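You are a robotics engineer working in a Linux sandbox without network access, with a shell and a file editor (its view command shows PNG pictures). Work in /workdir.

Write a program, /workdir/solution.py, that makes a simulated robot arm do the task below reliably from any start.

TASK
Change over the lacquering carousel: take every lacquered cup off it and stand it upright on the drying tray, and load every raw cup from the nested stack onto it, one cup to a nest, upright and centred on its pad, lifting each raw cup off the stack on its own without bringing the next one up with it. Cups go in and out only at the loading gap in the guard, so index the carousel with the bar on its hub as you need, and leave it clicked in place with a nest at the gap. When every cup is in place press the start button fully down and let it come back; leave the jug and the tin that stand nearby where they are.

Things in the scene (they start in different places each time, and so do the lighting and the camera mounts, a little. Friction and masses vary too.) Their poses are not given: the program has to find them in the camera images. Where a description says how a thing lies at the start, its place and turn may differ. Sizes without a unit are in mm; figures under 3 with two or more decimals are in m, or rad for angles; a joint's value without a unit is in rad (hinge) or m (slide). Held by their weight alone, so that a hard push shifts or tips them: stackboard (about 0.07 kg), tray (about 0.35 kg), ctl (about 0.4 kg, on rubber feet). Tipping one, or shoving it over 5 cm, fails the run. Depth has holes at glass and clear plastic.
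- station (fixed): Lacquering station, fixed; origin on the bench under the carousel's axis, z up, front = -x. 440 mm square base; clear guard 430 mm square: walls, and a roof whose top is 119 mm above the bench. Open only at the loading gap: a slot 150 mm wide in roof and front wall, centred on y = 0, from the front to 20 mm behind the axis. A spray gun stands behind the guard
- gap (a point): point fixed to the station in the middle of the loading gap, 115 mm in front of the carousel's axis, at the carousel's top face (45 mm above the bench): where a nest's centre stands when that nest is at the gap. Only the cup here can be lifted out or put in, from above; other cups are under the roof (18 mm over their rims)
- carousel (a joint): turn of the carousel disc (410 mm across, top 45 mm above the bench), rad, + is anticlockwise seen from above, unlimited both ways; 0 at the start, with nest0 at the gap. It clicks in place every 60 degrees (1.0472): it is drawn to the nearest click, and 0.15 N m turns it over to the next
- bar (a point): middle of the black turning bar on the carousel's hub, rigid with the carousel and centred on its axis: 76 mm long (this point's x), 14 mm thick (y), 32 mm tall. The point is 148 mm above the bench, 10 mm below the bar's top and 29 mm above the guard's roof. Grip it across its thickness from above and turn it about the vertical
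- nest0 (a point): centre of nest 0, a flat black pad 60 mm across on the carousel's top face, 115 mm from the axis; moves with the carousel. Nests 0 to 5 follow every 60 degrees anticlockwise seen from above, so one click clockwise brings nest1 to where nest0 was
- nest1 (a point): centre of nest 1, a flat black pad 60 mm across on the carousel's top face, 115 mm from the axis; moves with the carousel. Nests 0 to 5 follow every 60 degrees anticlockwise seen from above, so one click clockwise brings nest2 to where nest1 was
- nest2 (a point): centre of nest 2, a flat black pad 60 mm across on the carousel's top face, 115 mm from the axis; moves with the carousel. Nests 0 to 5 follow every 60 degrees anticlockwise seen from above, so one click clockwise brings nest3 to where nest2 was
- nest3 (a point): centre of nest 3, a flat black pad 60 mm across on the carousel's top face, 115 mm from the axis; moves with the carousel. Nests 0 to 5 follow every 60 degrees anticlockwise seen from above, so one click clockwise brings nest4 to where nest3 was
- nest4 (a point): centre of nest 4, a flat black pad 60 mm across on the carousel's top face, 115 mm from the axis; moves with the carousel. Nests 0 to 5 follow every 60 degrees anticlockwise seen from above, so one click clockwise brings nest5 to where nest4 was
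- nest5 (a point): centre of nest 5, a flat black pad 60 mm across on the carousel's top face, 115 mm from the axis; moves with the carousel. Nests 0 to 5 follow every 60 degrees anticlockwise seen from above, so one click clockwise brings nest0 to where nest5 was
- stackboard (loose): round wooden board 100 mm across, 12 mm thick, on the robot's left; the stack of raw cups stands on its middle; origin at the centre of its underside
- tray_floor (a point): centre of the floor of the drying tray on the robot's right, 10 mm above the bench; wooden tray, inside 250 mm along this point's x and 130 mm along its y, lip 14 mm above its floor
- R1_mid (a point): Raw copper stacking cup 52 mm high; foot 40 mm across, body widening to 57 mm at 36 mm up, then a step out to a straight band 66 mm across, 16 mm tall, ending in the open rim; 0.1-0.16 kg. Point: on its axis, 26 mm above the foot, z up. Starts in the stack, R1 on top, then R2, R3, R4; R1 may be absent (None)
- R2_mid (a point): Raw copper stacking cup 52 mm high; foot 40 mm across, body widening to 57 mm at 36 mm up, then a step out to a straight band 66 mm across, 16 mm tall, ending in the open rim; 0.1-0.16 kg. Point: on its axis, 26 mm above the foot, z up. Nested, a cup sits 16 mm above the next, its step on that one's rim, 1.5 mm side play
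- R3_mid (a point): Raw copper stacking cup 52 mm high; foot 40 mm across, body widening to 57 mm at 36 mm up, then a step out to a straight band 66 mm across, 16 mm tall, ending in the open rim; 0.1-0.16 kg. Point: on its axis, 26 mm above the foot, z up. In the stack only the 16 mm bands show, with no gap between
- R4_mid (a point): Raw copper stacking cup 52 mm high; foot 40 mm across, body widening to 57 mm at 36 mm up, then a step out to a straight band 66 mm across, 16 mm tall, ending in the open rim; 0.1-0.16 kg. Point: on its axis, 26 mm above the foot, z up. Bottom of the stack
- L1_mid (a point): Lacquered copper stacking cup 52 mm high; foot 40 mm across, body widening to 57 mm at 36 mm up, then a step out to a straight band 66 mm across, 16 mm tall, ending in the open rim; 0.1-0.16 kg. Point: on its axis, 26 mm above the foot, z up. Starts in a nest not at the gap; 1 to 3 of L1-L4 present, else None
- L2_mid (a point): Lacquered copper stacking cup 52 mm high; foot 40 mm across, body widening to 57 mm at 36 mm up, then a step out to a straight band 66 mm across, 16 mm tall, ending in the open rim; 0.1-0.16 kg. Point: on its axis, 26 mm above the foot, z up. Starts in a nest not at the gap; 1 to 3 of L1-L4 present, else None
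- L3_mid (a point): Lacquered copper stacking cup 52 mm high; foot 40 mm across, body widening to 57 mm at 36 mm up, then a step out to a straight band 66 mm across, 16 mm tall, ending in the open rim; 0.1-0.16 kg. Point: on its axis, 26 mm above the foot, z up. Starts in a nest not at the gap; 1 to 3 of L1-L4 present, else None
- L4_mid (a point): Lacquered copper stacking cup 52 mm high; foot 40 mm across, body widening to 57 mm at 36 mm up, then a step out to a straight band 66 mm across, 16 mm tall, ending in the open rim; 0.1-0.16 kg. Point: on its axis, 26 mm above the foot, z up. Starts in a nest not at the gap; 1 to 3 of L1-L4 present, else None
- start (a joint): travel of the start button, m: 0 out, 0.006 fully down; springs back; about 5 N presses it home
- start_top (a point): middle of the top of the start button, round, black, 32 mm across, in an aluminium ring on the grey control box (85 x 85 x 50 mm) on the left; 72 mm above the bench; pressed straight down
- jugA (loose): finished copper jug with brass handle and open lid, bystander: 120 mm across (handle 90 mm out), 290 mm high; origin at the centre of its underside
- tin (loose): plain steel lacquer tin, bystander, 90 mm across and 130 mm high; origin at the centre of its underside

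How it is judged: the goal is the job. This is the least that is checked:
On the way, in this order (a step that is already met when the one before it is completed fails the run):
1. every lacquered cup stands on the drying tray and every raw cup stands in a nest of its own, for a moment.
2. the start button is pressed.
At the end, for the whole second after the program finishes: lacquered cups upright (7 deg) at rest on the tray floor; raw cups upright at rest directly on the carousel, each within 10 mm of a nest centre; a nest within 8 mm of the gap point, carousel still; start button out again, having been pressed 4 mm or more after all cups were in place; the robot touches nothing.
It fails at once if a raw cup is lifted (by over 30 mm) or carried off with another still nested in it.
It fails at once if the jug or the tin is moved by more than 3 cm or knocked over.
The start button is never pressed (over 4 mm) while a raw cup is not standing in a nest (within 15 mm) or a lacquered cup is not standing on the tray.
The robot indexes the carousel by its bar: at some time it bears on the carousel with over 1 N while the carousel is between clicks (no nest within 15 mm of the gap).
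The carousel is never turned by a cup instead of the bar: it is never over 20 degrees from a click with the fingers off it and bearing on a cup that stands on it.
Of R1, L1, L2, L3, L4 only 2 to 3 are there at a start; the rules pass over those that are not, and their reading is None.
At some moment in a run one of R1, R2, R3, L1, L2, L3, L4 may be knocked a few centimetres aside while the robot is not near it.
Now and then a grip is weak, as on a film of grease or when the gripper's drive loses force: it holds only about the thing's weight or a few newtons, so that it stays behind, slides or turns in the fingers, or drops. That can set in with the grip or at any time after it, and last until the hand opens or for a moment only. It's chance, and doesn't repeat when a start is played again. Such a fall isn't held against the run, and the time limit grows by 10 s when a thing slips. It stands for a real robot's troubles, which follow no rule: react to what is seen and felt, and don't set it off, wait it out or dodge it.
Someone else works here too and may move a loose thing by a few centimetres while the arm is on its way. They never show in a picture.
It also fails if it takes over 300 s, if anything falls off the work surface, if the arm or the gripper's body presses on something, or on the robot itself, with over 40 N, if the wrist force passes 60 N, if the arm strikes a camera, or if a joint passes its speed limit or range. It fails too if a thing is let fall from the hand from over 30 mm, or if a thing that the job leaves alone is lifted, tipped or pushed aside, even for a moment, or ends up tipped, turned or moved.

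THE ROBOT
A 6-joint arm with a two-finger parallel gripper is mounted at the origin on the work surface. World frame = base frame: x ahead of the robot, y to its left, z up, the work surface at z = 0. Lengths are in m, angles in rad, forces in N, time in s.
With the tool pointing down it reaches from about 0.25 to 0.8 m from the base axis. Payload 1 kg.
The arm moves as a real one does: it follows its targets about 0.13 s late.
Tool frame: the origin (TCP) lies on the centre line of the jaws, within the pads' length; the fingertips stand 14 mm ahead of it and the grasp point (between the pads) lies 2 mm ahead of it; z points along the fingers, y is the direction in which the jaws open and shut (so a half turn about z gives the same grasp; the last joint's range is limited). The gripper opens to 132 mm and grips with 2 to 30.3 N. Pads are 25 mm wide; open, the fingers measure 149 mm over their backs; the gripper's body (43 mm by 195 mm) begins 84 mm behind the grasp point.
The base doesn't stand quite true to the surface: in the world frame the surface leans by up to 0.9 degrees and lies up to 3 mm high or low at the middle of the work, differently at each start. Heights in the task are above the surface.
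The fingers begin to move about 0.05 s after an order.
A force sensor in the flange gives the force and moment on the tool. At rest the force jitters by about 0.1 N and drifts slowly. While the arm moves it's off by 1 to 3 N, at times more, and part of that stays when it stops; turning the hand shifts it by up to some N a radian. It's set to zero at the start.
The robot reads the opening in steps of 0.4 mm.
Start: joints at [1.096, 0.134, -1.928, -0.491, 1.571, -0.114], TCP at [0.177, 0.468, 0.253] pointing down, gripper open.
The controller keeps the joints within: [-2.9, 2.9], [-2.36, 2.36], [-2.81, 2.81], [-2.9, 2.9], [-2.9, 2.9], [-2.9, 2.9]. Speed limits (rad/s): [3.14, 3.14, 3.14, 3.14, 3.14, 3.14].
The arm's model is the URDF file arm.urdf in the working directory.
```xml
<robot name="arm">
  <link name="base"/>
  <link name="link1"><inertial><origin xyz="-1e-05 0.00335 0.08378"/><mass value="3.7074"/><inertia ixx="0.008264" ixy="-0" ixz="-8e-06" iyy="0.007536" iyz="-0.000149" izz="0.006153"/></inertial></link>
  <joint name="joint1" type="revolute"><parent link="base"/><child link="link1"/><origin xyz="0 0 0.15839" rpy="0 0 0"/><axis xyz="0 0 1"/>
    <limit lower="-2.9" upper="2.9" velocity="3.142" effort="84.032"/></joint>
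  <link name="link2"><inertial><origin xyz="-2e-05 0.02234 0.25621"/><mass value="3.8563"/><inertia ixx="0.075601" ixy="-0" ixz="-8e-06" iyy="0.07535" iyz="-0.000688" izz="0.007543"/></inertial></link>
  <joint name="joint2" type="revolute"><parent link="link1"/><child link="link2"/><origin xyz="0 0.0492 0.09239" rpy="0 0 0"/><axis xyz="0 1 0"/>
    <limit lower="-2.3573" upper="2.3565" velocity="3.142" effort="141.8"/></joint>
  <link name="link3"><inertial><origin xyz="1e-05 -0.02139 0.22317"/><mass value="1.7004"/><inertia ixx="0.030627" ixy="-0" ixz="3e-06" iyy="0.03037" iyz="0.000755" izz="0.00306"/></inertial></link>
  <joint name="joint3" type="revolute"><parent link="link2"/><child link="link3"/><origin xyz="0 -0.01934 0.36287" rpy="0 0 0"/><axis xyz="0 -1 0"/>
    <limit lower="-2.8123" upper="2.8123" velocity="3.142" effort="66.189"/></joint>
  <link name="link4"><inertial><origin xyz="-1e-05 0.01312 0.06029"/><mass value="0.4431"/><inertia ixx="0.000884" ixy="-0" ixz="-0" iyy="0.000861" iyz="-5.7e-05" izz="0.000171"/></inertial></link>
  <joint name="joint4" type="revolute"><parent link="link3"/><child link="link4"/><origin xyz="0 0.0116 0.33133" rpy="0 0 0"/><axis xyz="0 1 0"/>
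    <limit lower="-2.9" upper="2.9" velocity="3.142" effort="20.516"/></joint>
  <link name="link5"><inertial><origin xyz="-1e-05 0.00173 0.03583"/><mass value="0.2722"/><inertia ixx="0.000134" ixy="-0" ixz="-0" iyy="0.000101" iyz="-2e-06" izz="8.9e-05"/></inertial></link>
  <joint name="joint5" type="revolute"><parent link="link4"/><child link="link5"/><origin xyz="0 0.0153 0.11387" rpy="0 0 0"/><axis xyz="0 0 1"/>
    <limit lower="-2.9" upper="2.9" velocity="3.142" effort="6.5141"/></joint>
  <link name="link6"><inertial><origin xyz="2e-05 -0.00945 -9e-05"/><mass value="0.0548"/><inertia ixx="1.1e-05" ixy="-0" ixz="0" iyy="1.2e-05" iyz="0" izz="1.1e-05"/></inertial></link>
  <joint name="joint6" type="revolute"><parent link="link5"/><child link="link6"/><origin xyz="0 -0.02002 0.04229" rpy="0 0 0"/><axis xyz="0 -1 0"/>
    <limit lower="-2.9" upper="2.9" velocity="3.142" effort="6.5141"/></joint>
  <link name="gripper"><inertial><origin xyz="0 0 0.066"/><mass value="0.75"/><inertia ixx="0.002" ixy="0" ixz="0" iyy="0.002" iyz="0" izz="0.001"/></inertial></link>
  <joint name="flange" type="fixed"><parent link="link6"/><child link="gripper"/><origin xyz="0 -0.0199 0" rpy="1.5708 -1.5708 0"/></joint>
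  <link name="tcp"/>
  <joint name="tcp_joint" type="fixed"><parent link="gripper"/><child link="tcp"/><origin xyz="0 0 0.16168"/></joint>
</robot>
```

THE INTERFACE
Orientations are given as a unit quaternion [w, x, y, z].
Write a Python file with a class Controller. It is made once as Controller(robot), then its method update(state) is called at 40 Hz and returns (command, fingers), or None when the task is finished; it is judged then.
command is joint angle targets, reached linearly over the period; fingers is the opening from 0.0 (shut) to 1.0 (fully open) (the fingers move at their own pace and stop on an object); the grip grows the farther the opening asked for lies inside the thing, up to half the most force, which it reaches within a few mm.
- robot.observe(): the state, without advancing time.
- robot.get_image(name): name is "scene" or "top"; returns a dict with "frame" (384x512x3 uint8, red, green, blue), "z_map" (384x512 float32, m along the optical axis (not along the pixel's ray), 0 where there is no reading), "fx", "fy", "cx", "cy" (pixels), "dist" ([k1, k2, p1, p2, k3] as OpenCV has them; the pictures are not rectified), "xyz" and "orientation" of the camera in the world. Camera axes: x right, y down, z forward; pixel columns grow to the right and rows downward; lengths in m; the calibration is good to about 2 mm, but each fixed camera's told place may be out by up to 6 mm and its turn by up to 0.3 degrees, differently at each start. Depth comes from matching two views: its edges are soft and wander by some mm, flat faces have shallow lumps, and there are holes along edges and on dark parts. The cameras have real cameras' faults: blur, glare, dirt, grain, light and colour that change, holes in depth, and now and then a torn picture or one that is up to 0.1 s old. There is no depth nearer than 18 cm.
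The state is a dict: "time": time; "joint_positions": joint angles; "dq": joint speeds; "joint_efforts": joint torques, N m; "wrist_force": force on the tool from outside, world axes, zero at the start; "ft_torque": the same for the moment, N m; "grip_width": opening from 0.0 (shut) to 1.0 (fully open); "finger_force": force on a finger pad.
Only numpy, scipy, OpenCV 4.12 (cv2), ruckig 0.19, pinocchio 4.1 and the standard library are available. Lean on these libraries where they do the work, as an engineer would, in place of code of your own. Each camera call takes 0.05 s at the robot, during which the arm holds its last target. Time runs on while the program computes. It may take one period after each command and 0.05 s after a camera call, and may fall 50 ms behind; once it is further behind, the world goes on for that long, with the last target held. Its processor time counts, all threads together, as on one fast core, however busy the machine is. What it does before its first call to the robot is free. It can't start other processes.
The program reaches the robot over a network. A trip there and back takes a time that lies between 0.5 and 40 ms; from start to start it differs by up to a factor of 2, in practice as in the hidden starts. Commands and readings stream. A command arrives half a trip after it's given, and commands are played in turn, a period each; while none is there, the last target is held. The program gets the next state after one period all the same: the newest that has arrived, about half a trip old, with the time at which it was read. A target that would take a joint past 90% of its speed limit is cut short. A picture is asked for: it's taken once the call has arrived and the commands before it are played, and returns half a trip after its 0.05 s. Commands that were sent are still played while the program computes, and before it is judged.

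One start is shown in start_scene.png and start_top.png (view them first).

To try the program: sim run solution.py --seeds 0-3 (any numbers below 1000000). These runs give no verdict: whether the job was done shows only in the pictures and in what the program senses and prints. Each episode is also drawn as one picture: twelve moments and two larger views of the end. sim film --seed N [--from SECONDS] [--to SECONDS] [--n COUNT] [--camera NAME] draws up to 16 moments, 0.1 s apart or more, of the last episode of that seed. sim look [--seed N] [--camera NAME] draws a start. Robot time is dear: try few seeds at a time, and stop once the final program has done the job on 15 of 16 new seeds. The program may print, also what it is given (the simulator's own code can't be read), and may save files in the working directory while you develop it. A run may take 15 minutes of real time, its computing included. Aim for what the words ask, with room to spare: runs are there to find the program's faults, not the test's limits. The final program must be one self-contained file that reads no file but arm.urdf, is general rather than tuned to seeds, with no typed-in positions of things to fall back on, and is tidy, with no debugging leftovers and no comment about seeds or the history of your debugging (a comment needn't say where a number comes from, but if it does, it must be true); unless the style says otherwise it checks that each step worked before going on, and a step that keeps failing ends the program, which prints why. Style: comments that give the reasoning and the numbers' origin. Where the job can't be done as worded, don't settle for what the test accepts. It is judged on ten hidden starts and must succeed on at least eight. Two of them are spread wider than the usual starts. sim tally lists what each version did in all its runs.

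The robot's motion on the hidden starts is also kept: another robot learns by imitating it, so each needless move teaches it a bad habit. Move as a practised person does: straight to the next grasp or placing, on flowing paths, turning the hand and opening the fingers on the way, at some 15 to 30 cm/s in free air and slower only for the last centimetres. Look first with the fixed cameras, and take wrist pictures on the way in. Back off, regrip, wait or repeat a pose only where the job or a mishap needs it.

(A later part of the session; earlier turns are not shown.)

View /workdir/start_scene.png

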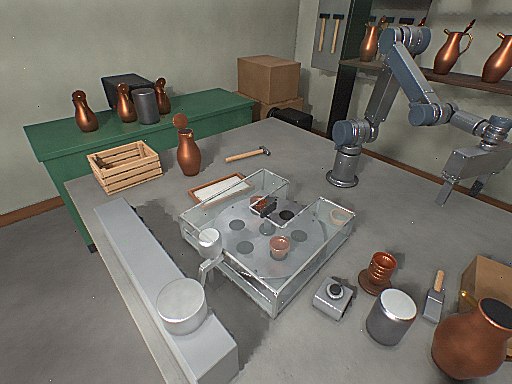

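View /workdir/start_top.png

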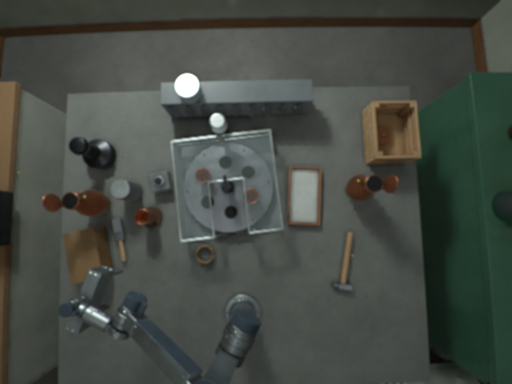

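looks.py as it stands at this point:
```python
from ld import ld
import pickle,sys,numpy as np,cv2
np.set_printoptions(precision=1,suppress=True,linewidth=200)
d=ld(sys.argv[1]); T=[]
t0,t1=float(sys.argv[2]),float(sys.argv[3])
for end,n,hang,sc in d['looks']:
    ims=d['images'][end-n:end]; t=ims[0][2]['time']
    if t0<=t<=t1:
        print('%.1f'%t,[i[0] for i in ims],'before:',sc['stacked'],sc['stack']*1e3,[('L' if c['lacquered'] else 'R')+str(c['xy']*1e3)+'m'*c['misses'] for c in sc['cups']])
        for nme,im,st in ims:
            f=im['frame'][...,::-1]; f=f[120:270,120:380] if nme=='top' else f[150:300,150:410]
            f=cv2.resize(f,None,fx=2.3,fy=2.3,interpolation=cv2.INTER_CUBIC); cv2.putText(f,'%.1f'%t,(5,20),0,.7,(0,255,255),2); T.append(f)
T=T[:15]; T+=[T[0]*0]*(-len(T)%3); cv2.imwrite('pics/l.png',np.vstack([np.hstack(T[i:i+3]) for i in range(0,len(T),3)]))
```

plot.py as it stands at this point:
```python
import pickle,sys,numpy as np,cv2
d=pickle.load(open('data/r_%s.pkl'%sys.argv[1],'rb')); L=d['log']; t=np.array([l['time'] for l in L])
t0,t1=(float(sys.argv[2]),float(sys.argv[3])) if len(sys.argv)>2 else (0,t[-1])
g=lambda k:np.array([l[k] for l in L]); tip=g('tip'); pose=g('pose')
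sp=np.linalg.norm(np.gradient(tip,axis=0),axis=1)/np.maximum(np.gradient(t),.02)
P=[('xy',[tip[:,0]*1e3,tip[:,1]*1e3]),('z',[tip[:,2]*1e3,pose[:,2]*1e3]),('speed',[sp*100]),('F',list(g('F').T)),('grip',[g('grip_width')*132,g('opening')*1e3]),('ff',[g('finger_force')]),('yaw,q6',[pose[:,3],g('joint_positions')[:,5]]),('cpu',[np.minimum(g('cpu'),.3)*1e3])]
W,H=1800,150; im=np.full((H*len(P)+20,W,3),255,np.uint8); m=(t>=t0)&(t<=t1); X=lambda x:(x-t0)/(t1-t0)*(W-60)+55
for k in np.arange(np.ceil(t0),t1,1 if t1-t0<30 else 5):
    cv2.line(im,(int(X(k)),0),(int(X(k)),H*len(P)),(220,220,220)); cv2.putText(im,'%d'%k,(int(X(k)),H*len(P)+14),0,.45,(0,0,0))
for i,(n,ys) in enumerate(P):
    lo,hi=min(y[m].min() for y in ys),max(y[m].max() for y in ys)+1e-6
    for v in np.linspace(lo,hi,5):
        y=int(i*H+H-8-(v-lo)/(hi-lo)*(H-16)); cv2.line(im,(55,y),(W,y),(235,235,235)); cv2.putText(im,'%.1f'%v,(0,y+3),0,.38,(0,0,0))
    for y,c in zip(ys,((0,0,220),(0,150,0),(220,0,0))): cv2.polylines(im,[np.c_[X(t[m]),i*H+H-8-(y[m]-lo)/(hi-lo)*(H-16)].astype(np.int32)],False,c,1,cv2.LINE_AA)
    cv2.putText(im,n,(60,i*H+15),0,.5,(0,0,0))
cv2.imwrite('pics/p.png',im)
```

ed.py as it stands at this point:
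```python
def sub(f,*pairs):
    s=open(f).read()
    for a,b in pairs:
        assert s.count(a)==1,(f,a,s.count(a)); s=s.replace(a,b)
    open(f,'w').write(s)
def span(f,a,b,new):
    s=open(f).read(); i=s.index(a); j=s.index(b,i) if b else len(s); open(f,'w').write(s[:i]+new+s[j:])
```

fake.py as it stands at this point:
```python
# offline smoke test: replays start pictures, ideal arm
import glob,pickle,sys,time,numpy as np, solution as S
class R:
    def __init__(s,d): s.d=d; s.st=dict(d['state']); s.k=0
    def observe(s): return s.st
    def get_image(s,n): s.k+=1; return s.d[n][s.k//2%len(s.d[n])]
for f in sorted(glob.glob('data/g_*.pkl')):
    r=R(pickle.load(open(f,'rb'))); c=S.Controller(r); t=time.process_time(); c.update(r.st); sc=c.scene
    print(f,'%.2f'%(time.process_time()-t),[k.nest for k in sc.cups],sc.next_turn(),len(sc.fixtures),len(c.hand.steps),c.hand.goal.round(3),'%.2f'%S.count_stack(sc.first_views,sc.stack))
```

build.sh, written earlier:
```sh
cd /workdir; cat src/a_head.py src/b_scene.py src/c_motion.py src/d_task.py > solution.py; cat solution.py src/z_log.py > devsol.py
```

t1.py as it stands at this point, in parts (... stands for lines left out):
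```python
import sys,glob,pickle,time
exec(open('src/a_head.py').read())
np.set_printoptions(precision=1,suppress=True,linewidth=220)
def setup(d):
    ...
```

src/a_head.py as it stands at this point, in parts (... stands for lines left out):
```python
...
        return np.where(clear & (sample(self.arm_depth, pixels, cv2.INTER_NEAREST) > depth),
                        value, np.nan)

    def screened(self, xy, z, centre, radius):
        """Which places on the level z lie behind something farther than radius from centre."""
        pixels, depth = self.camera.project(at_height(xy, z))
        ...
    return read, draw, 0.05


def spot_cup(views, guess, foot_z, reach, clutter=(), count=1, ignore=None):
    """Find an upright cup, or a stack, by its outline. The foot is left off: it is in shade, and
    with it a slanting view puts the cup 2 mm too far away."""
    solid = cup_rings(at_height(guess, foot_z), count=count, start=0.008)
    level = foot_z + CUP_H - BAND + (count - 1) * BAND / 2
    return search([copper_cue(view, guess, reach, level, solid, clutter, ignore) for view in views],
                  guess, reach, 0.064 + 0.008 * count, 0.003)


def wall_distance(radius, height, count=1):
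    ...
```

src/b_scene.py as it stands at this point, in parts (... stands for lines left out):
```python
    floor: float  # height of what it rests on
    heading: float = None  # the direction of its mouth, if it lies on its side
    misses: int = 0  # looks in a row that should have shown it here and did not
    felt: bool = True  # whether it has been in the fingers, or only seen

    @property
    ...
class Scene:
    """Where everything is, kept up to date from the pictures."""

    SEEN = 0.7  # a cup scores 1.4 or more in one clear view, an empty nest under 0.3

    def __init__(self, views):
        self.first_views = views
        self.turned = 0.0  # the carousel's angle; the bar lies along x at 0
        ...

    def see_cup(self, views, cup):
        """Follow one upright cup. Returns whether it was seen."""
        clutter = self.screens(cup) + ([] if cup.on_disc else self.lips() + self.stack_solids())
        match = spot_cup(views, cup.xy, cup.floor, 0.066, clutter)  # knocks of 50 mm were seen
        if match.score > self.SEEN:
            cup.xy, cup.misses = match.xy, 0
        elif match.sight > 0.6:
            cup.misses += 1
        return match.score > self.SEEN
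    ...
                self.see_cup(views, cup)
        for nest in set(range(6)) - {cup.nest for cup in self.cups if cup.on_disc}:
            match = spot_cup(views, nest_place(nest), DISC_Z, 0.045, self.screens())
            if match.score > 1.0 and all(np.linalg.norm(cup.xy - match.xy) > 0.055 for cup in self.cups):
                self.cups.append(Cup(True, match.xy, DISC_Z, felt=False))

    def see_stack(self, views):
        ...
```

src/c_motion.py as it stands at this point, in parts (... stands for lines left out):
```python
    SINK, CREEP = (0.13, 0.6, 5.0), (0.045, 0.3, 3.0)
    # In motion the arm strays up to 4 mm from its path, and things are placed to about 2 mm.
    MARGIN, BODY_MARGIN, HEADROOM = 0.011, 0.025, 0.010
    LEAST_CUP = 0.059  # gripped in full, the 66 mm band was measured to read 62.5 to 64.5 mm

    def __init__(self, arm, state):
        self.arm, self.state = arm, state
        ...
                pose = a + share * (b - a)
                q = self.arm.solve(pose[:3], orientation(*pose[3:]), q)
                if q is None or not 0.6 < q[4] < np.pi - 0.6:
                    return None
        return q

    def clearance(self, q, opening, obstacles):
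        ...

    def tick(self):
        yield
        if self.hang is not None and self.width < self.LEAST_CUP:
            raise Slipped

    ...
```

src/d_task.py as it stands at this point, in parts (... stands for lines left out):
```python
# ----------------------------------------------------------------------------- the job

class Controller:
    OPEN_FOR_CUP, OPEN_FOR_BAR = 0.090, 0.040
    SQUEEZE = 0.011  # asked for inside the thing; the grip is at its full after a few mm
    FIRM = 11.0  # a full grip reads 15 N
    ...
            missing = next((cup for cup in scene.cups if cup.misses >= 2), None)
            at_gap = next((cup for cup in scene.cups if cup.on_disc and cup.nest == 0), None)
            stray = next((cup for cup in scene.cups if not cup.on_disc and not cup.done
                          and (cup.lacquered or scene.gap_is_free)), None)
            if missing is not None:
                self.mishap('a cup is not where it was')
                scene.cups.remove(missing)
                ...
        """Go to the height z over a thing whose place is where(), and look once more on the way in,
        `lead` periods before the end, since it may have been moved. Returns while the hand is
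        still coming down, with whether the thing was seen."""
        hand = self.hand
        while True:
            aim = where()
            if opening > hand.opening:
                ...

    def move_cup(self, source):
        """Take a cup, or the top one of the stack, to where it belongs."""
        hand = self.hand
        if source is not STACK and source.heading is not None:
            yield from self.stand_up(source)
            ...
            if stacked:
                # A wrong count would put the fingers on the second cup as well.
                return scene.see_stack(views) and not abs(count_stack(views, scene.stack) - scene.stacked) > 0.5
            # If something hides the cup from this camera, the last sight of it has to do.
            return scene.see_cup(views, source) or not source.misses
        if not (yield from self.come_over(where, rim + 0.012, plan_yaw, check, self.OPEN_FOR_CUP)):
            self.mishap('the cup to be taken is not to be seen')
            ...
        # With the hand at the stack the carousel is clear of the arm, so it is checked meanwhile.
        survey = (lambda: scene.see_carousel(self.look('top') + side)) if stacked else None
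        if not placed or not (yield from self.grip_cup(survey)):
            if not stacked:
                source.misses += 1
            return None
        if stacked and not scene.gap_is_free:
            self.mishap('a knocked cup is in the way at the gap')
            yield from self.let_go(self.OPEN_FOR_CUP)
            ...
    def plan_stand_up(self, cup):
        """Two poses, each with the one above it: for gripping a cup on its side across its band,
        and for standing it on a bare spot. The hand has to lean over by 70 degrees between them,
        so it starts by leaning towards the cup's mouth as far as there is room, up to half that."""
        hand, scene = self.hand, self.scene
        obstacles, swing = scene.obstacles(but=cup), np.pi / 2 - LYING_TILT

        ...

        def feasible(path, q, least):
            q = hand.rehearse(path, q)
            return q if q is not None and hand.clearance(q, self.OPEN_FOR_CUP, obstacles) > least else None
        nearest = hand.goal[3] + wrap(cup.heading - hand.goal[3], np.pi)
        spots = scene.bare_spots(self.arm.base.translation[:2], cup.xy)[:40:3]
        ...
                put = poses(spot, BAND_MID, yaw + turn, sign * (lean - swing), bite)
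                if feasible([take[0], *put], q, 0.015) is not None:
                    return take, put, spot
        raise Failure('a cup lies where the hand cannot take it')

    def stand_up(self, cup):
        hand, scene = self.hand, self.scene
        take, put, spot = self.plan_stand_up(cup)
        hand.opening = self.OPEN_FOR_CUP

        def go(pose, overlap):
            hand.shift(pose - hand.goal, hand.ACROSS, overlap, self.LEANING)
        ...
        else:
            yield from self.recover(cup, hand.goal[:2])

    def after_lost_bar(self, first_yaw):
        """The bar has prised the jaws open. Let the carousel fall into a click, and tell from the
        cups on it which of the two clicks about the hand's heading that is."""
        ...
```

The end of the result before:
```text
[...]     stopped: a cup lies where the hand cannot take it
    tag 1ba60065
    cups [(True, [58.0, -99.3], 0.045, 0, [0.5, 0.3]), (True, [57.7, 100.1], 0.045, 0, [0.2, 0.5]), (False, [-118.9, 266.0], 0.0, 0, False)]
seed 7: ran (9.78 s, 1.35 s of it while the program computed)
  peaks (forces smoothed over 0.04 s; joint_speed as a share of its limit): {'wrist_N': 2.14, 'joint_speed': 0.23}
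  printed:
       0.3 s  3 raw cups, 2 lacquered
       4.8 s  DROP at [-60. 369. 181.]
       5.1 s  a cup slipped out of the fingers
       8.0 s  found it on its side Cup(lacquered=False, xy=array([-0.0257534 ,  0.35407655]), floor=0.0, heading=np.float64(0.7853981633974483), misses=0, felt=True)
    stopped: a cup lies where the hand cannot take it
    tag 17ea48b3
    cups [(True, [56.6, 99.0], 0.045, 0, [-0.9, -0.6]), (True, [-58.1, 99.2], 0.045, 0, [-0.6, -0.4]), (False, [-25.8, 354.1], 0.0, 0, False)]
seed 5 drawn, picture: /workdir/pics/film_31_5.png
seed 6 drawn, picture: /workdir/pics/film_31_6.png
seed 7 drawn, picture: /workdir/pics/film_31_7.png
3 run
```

```bash
cd /workdir; python3 looks.py 193eb29d 50.5 53.5; cp pics/l.png pics/l5.png; python3 looks.py 17ea48b3 7.9 9;cp pics/l.png pics/l7.png; python3 looks.py 1ba60065 7.9 9; python3 -c "
import cv2,numpy as np
cv2.imwrite('pics/l.png',np.vstack([cv2.imread('pics/l5.png'),cv2.imread('pics/l7.png'),cv2.imread('pics/l.png')]))"; python3 plot.py 193eb29d 3 26
```

View /workdir/pics/l.png

View /workdir/pics/p.png

```text
50.8 ['top', 'scene'] before: 3 [-240.1  399.5] ['R[-57.5 -99.6]']
52.8 ['scene'] before: 3 [-240.6  399.4] ['R[-57.5 -99.6]', 'L[-304. -268.]']
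53.1 ['scene'] before: 3 [-240.6  399.4] ['R[-57.5 -99.6]', 'L[-304. -268.]m']
8.0 ['top', 'scene'] before: 2 [-51.8 422.9] ['L[56.6 99. ]', 'L[-58.1  99.2]']
8.2 ['top', 'scene'] before: 2 [-93.1 325.1] ['L[ 58.  -99.3]', 'L[ 57.7 100.1]']
```

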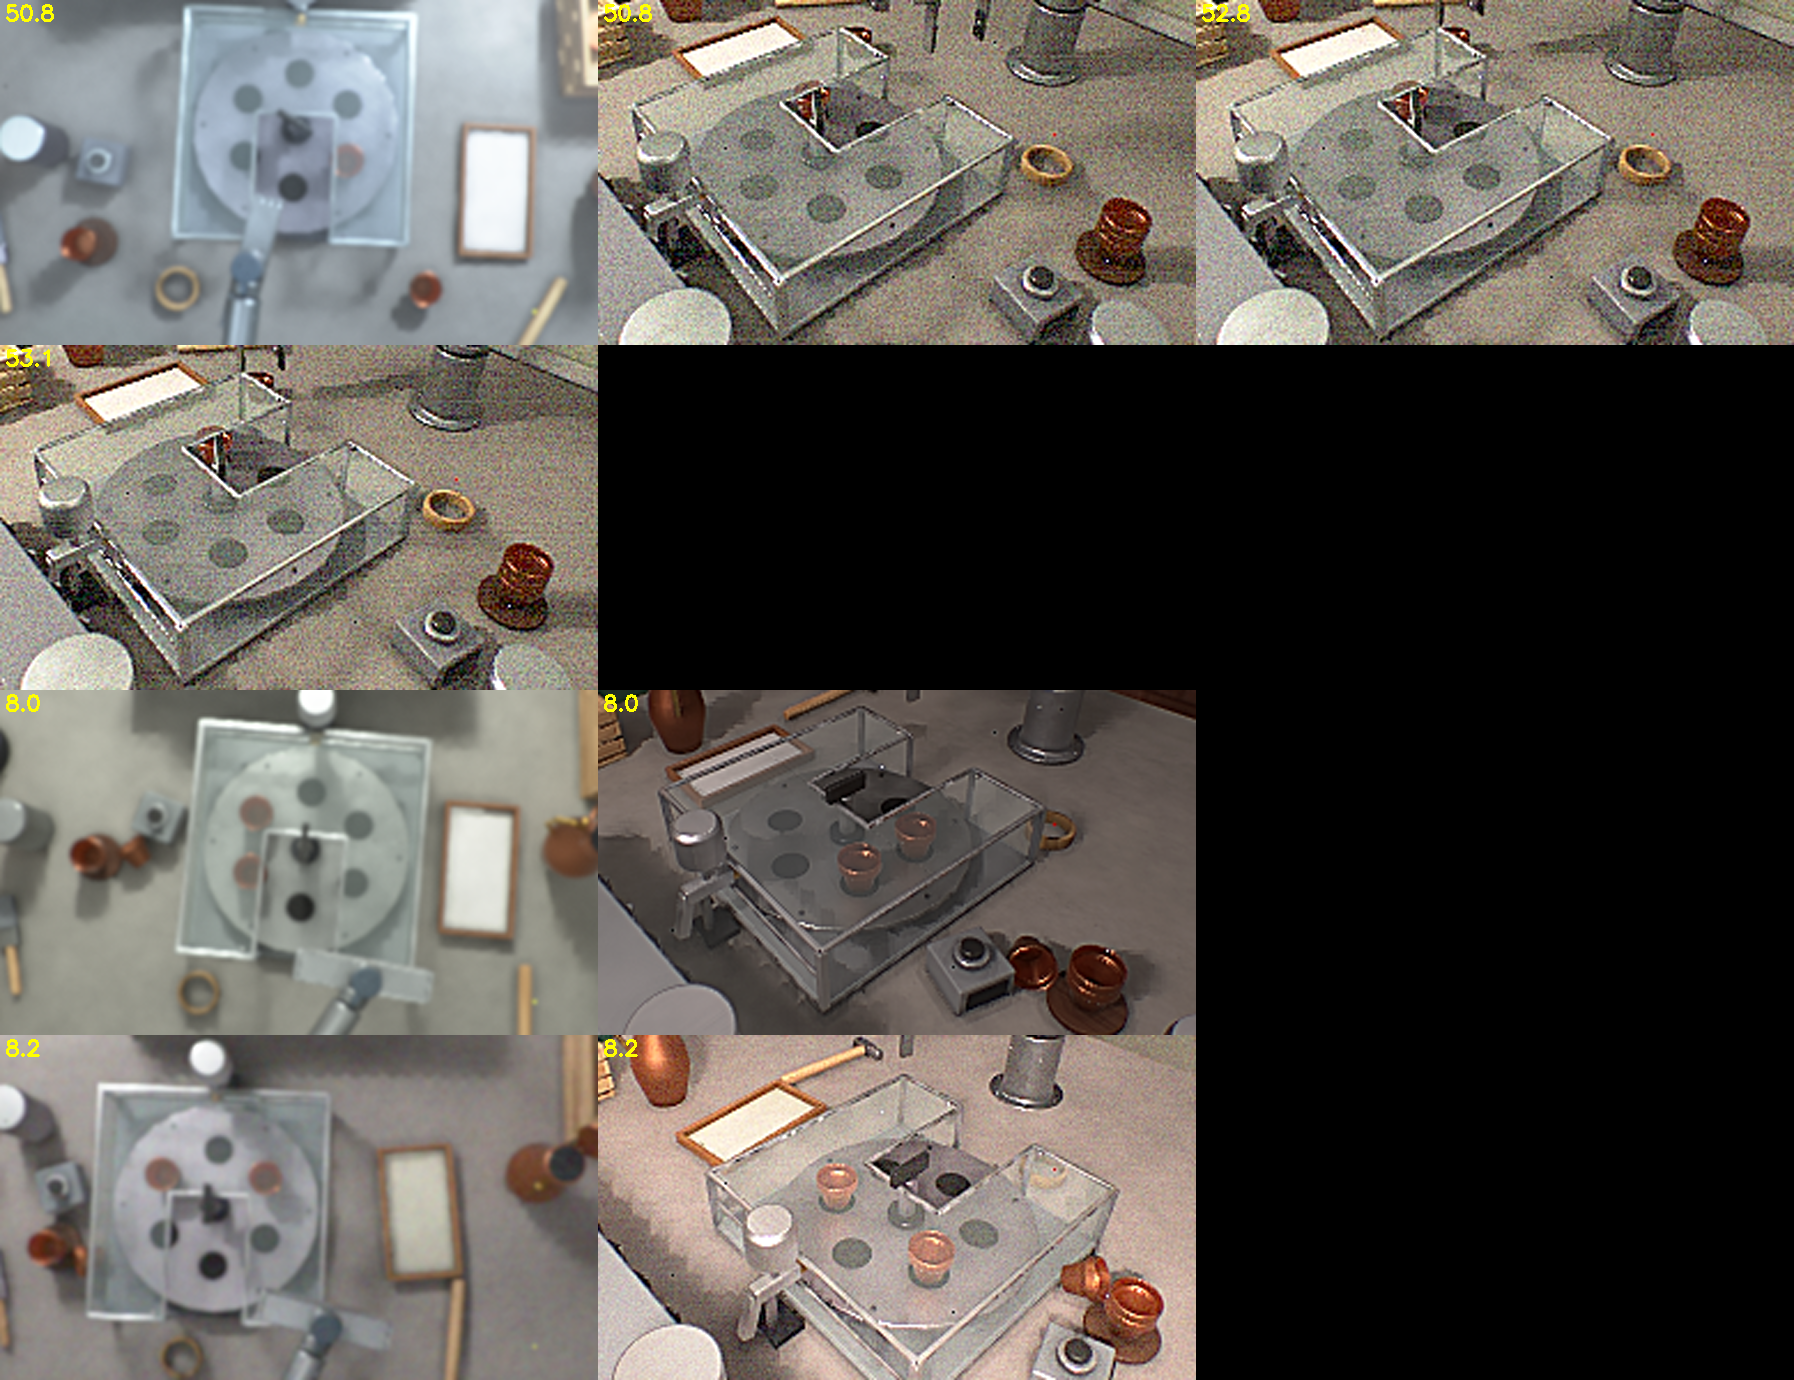

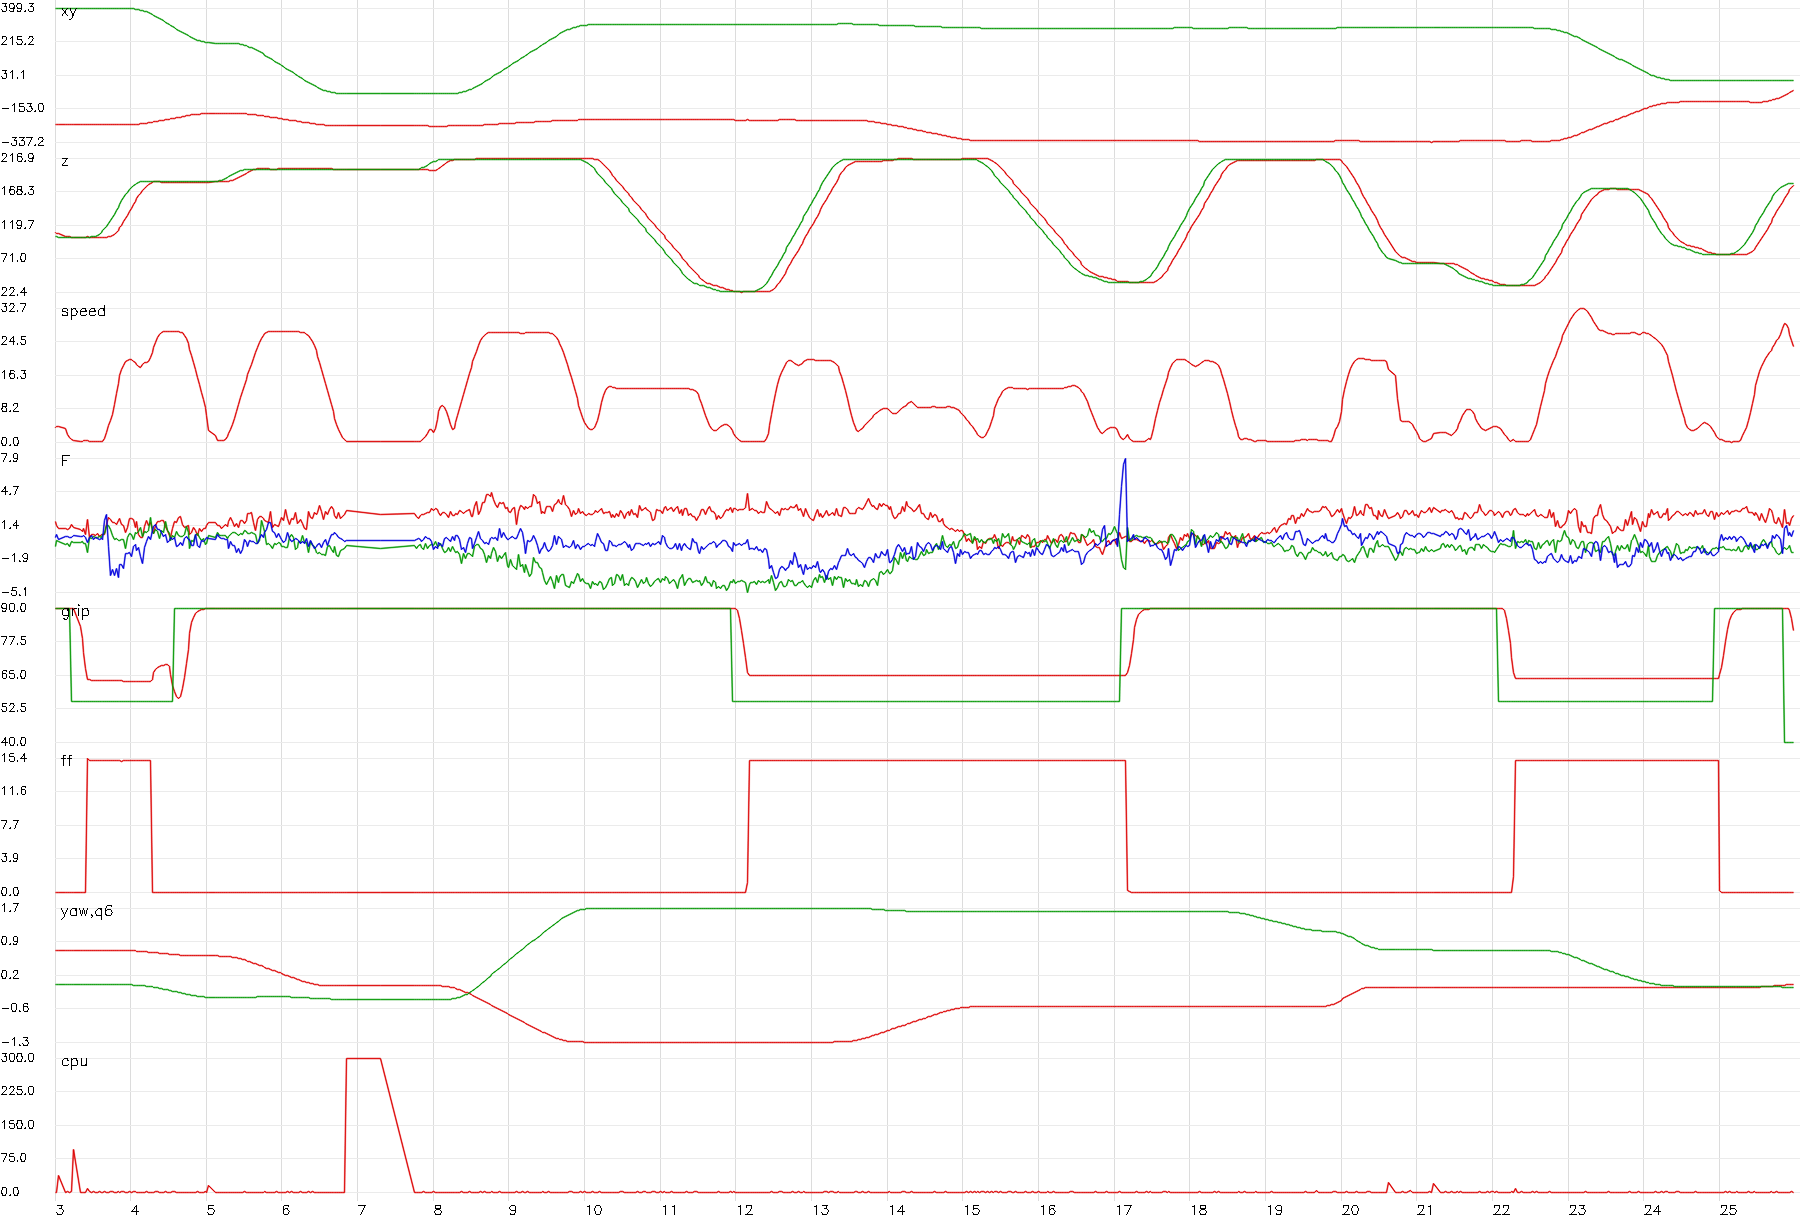

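```bash
cd /workdir; python3 - <<'E'
from ed import *
sub('src/a_head.py',
('''    def screened(''','''    def dazzled(self, point):
        """Whether glare has all but washed out the picture about a point."""
        u, v = np.round(self.camera.project(point)[0]).astype(int)
        patch = self.colour[max(v - 4, 0):v + 5, max(u - 4, 0):u + 5]
        return not patch.size or patch.mean() > 228

    def screened('''),
('''def spot_cup(views, guess, foot_z, reach, clutter=(), count=1, ignore=None):''','''def spot_cup(views, guess, foot_z, reach, clutter=(), count=1, ignore=None, by_height=False):'''),
('''    return search([copper_cue(view, guess, reach, level, solid, clutter, ignore) for view in views],
                  guess, reach, 0.064 + 0.008 * count, 0.003)
''','''    cues = [copper_cue(view, guess, reach, level, solid, clutter, ignore) for view in views
            if not view.dazzled(at_height(guess, level))]
    if by_height and views[0].name == 'top':  # out in the open it also shows as a raised ring
        def ring(d):
            return blob(np.abs(np.linalg.norm(d, axis=-1) - WAIST_R) - 0.008, 0.015, 0.005)
        cues.append(cue(views[0], 'height', level, ring, 0.015, clutter))
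    return search(cues, guess, reach, 0.064 + 0.008 * count, 0.003)
'''))
sub('src/b_scene.py',
("    felt: bool = True","    wedged: bool = False  # lying where the fingers cannot get astride its band\n    felt: bool = True"),
('''        clutter = self.screens(cup) + ([] if cup.on_disc else self.lips() + self.stack_solids())
''','''        clutter = self.screens(cup) + ([] if cup.on_disc else self.lips() + self.stack_solids())
        if cup.floor < DISC_Z:  # two panes of the guard may hide it
            square = grid([-GUARD_HALF, GUARD_HALF], [-GUARD_HALF, GUARD_HALF]).reshape(-1, 2)
            clutter.append(np.vstack([at_height(square, 0), at_height(square, ROOF_Z)]))
'''),
("match = spot_cup(views, cup.xy, cup.floor, 0.066, clutter)  # knocks of 50 mm were seen","match = spot_cup(views, cup.xy, cup.floor, self.KNOCK, clutter, by_height=not cup.on_disc)"),
("an empty nest under 0.3\n","an empty nest under 0.3\n    KNOCK = 0.066  # how far about a cup is looked for; knocks of 50 mm were seen\n"),
('''            if match.score > 1.0 and all(np.linalg.norm(cup.xy - match.xy) > 0.055 for cup in self.cups):
''','''            if match.score < 1.0 or any(np.linalg.norm(cup.xy - match.xy) < 0.055 for cup in self.cups):
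                continue
            # The disc mirrors the cups, so each camera with a clear view has to agree.
            alone = [spot_cup([view], match.xy, DISC_Z, 0.009, self.screens()) for view in views]
            if all(one.score > 0.4 or one.sight < 0.6 for one in alone):
'''))
sub('src/c_motion.py',
("self.width < self.LEAST_CUP:","self.width < self.opening + 0.004:  # nothing holds the jaws apart"),
("    LEAST_CUP = 0.059  # gripped in full, the 66 mm band was measured to read 62.5 to 64.5 mm\n",""))
sub('src/d_task.py',
('''        hand = self.hand
        if (yield from self.grip(2 * CUP_R, meanwhile)) and hand.LEAST_CUP < hand.width < 2 * CUP_R + 0.004:''',
'''        # Gripped in full, the 66 mm band was measured to read 62.5 to 66 mm.
        if (yield from self.grip(2 * CUP_R, meanwhile)) and 0.060 < self.hand.width < 0.070:'''),
('''                          and (cup.lacquered or scene.gap_is_free)), None)''','''                          and (cup.lacquered or scene.gap_is_free)
                          and not (cup.wedged and scene.stacked)), None)'''),
('''            # If something hides the cup from this camera, the last sight of it has to do.
            return scene.see_cup(views, source) or not source.misses''','''            # If something hides the cup from this camera, the last sight of it has to do.
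            return scene.see_cup(views, source) or not source.misses or not source.on_disc'''),
('''            if not stacked:
                source.misses += 1
            return None
        if stacked and''','''            if not stacked:
                source.misses = 2
            return None
        if stacked and'''),
('''        so it starts by leaning towards the cup's mouth as far as there is room, up to half that."""''','''        so it starts by leaning towards the cup's mouth as far as there is room, up to half that.
        None if there is no room at all."""'''),
("        raise Failure('a cup lies where the hand cannot take it')\n","        return None\n"),
('''        take, put, spot = self.plan_stand_up(cup)
        hand.opening = self.OPEN_FOR_CUP
''','''        if cup.wedged:  # it has been left lying for a while, so it is looked at afresh
            scene.cups.remove(cup)
            yield from self.recover(cup, cup.xy)
            return
        plan = self.plan_stand_up(cup)
        if plan is None:
            self.mishap('a cup lies where the fingers cannot get astride it')
            if scene.stacked and np.linalg.norm(cup.xy - scene.stack) < 0.13:
                cup.wedged = True  # there will be more room once the stack is gone
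            else:
                yield from self.pull_clear(cup)
            return
        take, put, spot = plan
        hand.opening = self.OPEN_NARROW
'''),
("hand.clearance(q, self.OPEN_FOR_CUP, obstacles)","hand.clearance(q, self.OPEN_NARROW, obstacles)"),
("OPEN_FOR_CUP, OPEN_FOR_BAR = 0.090, 0.040","OPEN_FOR_CUP, OPEN_NARROW, OPEN_FOR_BAR = 0.090, 0.082, 0.040"),
('''    def after_lost_bar(''','''    def pull_clear(self, cup):
        """Grip a wedged cup whichever way there is room, and lay it on a bare spot."""
        hand, scene = self.hand, self.scene
        place = np.r_[cup.xy - 0.012 * rot2(cup.heading)[:, 0], cup.floor + 0.022]
        yaw, room = hand.choose_yaw(place, self.OPEN_NARROW, scene.obstacles(but=cup), cup.heading, 0)
        spots = scene.bare_spots(self.arm.base.translation[:2], cup.xy)
        if room < 0.001 or not len(spots):
            raise Failure('a cup lies where the hand cannot take it')
        hand.opening = self.OPEN_NARROW
        hand.travel(np.r_[place + [0, 0, 0.055], yaw, 0], scene.obstacles())
        yield from hand.run(left=6)
        scene.cups.remove(cup)
        try:
            if (yield from hand.come_down(place, 0.002)) and (yield from self.grip(2 * FOOT_R)):
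                hand.hang = 0.040  # the most it can hang, if it swings in the fingers
                hand.travel(np.r_[spots[0], 0.055, yaw, 0], scene.obstacles())
                yield from hand.run(left=6)
                yield from self.touch_down(np.r_[spots[0], 0.022])
        except Slipped:
            hand.brake(16)
        yield from self.let_go(self.OPEN_NARROW)
        hand.shift([0, 0, 0.06], hand.SINK, 0)
        yield from self.recover(cup, hand.goal[:2])

    def after_lost_bar('''))
E
sh build.sh; export OMP_NUM_THREADS=1 OPENBLAS_NUM_THREADS=1; python3 fake.py | grep data | cut -c1-50; (cat devsol.py src/z_drop.py; echo "SALT,WHEN,NDROP=0,(0.2,2.2),3") | sed 's/TRIES = 20/TRIES = 7/' > devdrop.py && sim run devdrop.py --seeds 6-8
```

```text
data/g_17ea48b3.pkl 1.20 [4, 5] 1 3269 80 [-0.053 
data/g_189a23c3.pkl 1.14 [2, 5] 1 3301 69 [-0.147 
data/g_18de9995.pkl 1.18 [1, 2] 1 3386 72 [-0.198 
data/g_18f58c67.pkl 0.81 [4] -1 3284 58 [-0.247  0
data/g_190e99c3.pkl 1.16 [2, 4, 5] 1 3339 58 [-0.2
data/g_191c9ea2.pkl 0.82 [2, 4, 5] 1 2963 61 [-0.1
data/g_193eb29d.pkl 0.79 [5] 1 3318 61 [-0.242  0.
data/g_195cf698.pkl 0.86 [5] 1 3292 69 [-0.188  0.
data/g_1992124e.pkl 0.82 [2, 4, 5] 1 3251 61 [-0.0
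data/g_19b18e73.pkl 1.06 [1] 1 3263 68 [-0.158  0.
data/g_19f730a9.pkl 1.16 [2, 4] -1 3253 61 [-0.168
data/g_1a0396d3.pkl 1.15 [1, 2] -1 3246 62 [-0.157
data/g_1aedc501.pkl 1.00 [1, 2] -1 3473 79 [-0.045
data/g_1b565bfd.pkl 0.78 [2, 5] 1 3290 64 [-0.169 
data/g_1b9a48fe.pkl 1.18 [1, 5] -1 3027 69 [-0.214
data/g_1ba60065.pkl 1.16 [2, 4] -1 3224 67 [-0.092
seed 6: ran (45.88 s, 10.67 s of it while the program computed)
  peaks (forces smoothed over 0.04 s; joint_speed as a share of its limit): {'wrist_N': 36.95, 'joint_speed': 0.53}; upsets: ['R2 knocked at 21.8 s']
  printed:
       0.3 s  3 raw cups, 2 lacquered
       4.5 s  DROP at [-100.  246.  182.]
       4.8 s  a cup slipped out of the fingers
       8.4 s  found it on its side Cup(lacquered=False, xy=array([-0.1479536 ,  0.26093445]), floor=0.0, heading=np.float64(2.6179938779914944), misses=0, wedged=False, felt=True)
       8.4 s  a cup lies where the fingers cannot get astride it
      15.2 s  raw cup set in a nest
      19.7 s  carousel turned by -2 clicks
      24.1 s  DROP at [  -6. -348.  168.]
      24.4 s  a cup slipped out of the fingers
      27.8 s  found it standing Cup(lacquered=True, xy=array([ 0.00272024, -0.38545277]), floor=0.01, heading=None, misses=0, wedged=False, felt=True)
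      32.5 s  a cup slipped out of the fingers
    stopped: a cup is lost
    tag 1ba60065
    cups [(True, [56.8, -99.9], 0.045, 0, [-0.7, -0.3]), (False, [-148.0, 260.9], 0.0, 0, False), (False, [59.3, 99.2], 0.045, 0, [1.8, -0.4]), (True, [2.3, -385.4], 0.01, 0, False)]
seed 7: ran (131.52 s, 7.83 s of it while the program computed)
  peaks (forces smoothed over 0.04 s; joint_speed as a share of its limit): {'wrist_N': 40.82, 'joint_speed': 0.72}; upsets: ['R3 knocked at 33.3 s']
  printed:
       0.3 s  3 raw cups, 2 lacquered
       4.6 s  DROP at [-60. 369. 181.]
       5.0 s  a cup slipped out of the fingers
       7.8 s  found it on its side Cup(lacquered=False, xy=array([-0.11635275,  0.26659663]), floor=0.0, heading=np.float64(3.9269908169872414), misses=0, wedged=False, felt=True)
       7.8 s  a cup lies where the fingers cannot get astride it
      16.9 s  found it on its side Cup(lacquered=False, xy=array([-0.21701777,  0.31283496]), floor=0.0, heading=np.float64(3.9269908169872414), misses=0, wedged=False, felt=True)
      25.1 s  DROP at [-220.  312.  204.]
      25.4 s  a cup slipped out of the fingers
      28.8 s  found it on its side Cup(lacquered=False, xy=array([-0.23144905,  0.29902334]), floor=0.0, heading=np.float64(3.9269908169872414), misses=0, wedged=False, felt=True)
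      40.9 s  cup stood up
      41.8 s  the thing under the hand has moved
      44.1 s  the fingers did not close on a cup
      44.3 s  a cup is not where it was
      46.4 s  found it on its side Cup(lacquered=False, xy=array([-0.33971149,  0.28080162]), floor=0.0, heading=np.float64(2.0943951023931953), misses=0, wedged=False, felt=True)
      58.1 s  cup stood up
      62.2 s  DROP at [-159.   40.  169.]
      62.6 s  a cup slipped out of the fingers
      65.6 s  found it on its side Cup(lacquered=False, xy=array([-0.08504116, -0.02804296]), floor=0.045, heading=np.float64(5.759586531581287), misses=0, wedged=False, felt=True)
      65.6 s  a cup lies where the fingers cannot get astride it
      75.8 s  found it on its side Cup(lacquered=False, xy=array([-0.26404007, -0.25156339]), floor=0.0, heading=np.float64(5.759586531581287), misses=0, wedged=False, felt=True)
      81.7 s  the fingers are not astride the cup
      85.5 s  found it on its side Cup(lacquered=False, xy=array([-0.263904  , -0.25148713]), floor=0.0, heading=np.float64(5.759586531581287), misses=0, wedged=False, felt=True)
      89.8 s  the fingers are not astride the cup
      93.6 s  found it on its side Cup(lacquered=False, xy=array([-0.26401195, -0.25155582]), floor=0.0, heading=np.float64(5.759586531581287), misses=0, wedged=False, felt=True)
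      98.0 s  the fingers are not astride the cup
     101.8 s  found it on its side Cup(lacquered=False, xy=array([-0.26397996, -0.25150574]), floor=0.0, heading=np.float64(5.759586531581287), misses=0, wedged=False, felt=True)
     106.0 s  the fingers are not astride the cup
     109.7 s  found it on its side Cup(lacquered=False, xy=array([-0.26385185, -0.25150373]), floor=0.0, heading=np.float64(5.759586531581287), misses=0, wedged=False, felt=True)
     113.9 s  the fingers are not astride the cup
     117.7 s  found it on its side Cup(lacquered=False, xy=array([-0.26385398, -0.25147593]), floor=0.0, heading=np.float64(5.759586531581287), misses=0, wedged=False, felt=True)
     122.0 s  the fingers are not astride the cup
     125.8 s  found it on its side Cup(lacquered=False, xy=array([-0.26389316, -0.25156861]), floor=0.0, heading=np.float64(5.759586531581287), misses=0, wedged=False, felt=True)
     130.0 s  the fingers are not astride the cup
    stopped: the fingers are not astride the cup, 7 times
    tag 17ea48b3
    cups [(True, [56.6, 99.0], 0.045, 0, [-0.9, -0.6]), (True, [-58.1, 99.2], 0.045, 0, [-0.6, -0.4])]
seed 8: ran (75.82 s, 1.62 s of it while the program computed)
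  peaks (forces smoothed over 0.04 s; joint_speed as a share of its limit): {'wrist_N': 29.25, 'joint_speed': 0.5}; upsets: ['L2 knocked at 18.2 s', 'tray was moved 16 mm at 18.6 s']
  printed:
       0.3 s  3 raw cups, 2 lacquered
       4.2 s  DROP at [-49. 466. 108.]
       4.5 s  a cup slipped out of the fingers
      10.6 s  raw cup set in a nest
      14.2 s  carousel turned by -1 clicks
      18.7 s  DROP at [-110. -363.  167.]
      18.9 s  the thing under the hand has moved
      19.0 s  a cup slipped out of the fingers
      22.3 s  found it on its side Cup(lacquered=True, xy=array([-0.17475307, -0.43027542]), floor=0.01, heading=np.float64(3.4033920413889427), misses=0, wedged=False, felt=True)
      34.6 s  cup stood up
      39.4 s  lacquered cup set on the tray
      44.9 s  DROP at [-51. 465.  91.]
      45.2 s  a cup slipped out of the fingers
      51.2 s  raw cup set in a nest
      54.9 s  carousel turned by -1 clicks
      62.0 s  lacquered cup set on the tray
      70.2 s  raw cup set in a nest
      73.5 s  button: 11.9 N at 66.4
      74.2 s  finished
    tag 1aedc501
    cups [(False, [55.6, 99.3], 0.045, 0, [-1.9, -0.3]), (True, [-99.5, -403.7], 0.01, 0, False), (False, [-60.0, 97.1], 0.045, 0, [-2.5, -2.5]), (True, [-178.2, -394.5], 0.01, 0, False), (False, [-116.9, -1.1], 0.045, 0, [-1.9, -1.1])]
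seed 6 drawn, picture: /workdir/pics/film_34_6.png
seed 7 drawn, picture: /workdir/pics/film_34_7.png
seed 8 drawn, picture: /workdir/pics/film_34_8.png
3 run
```

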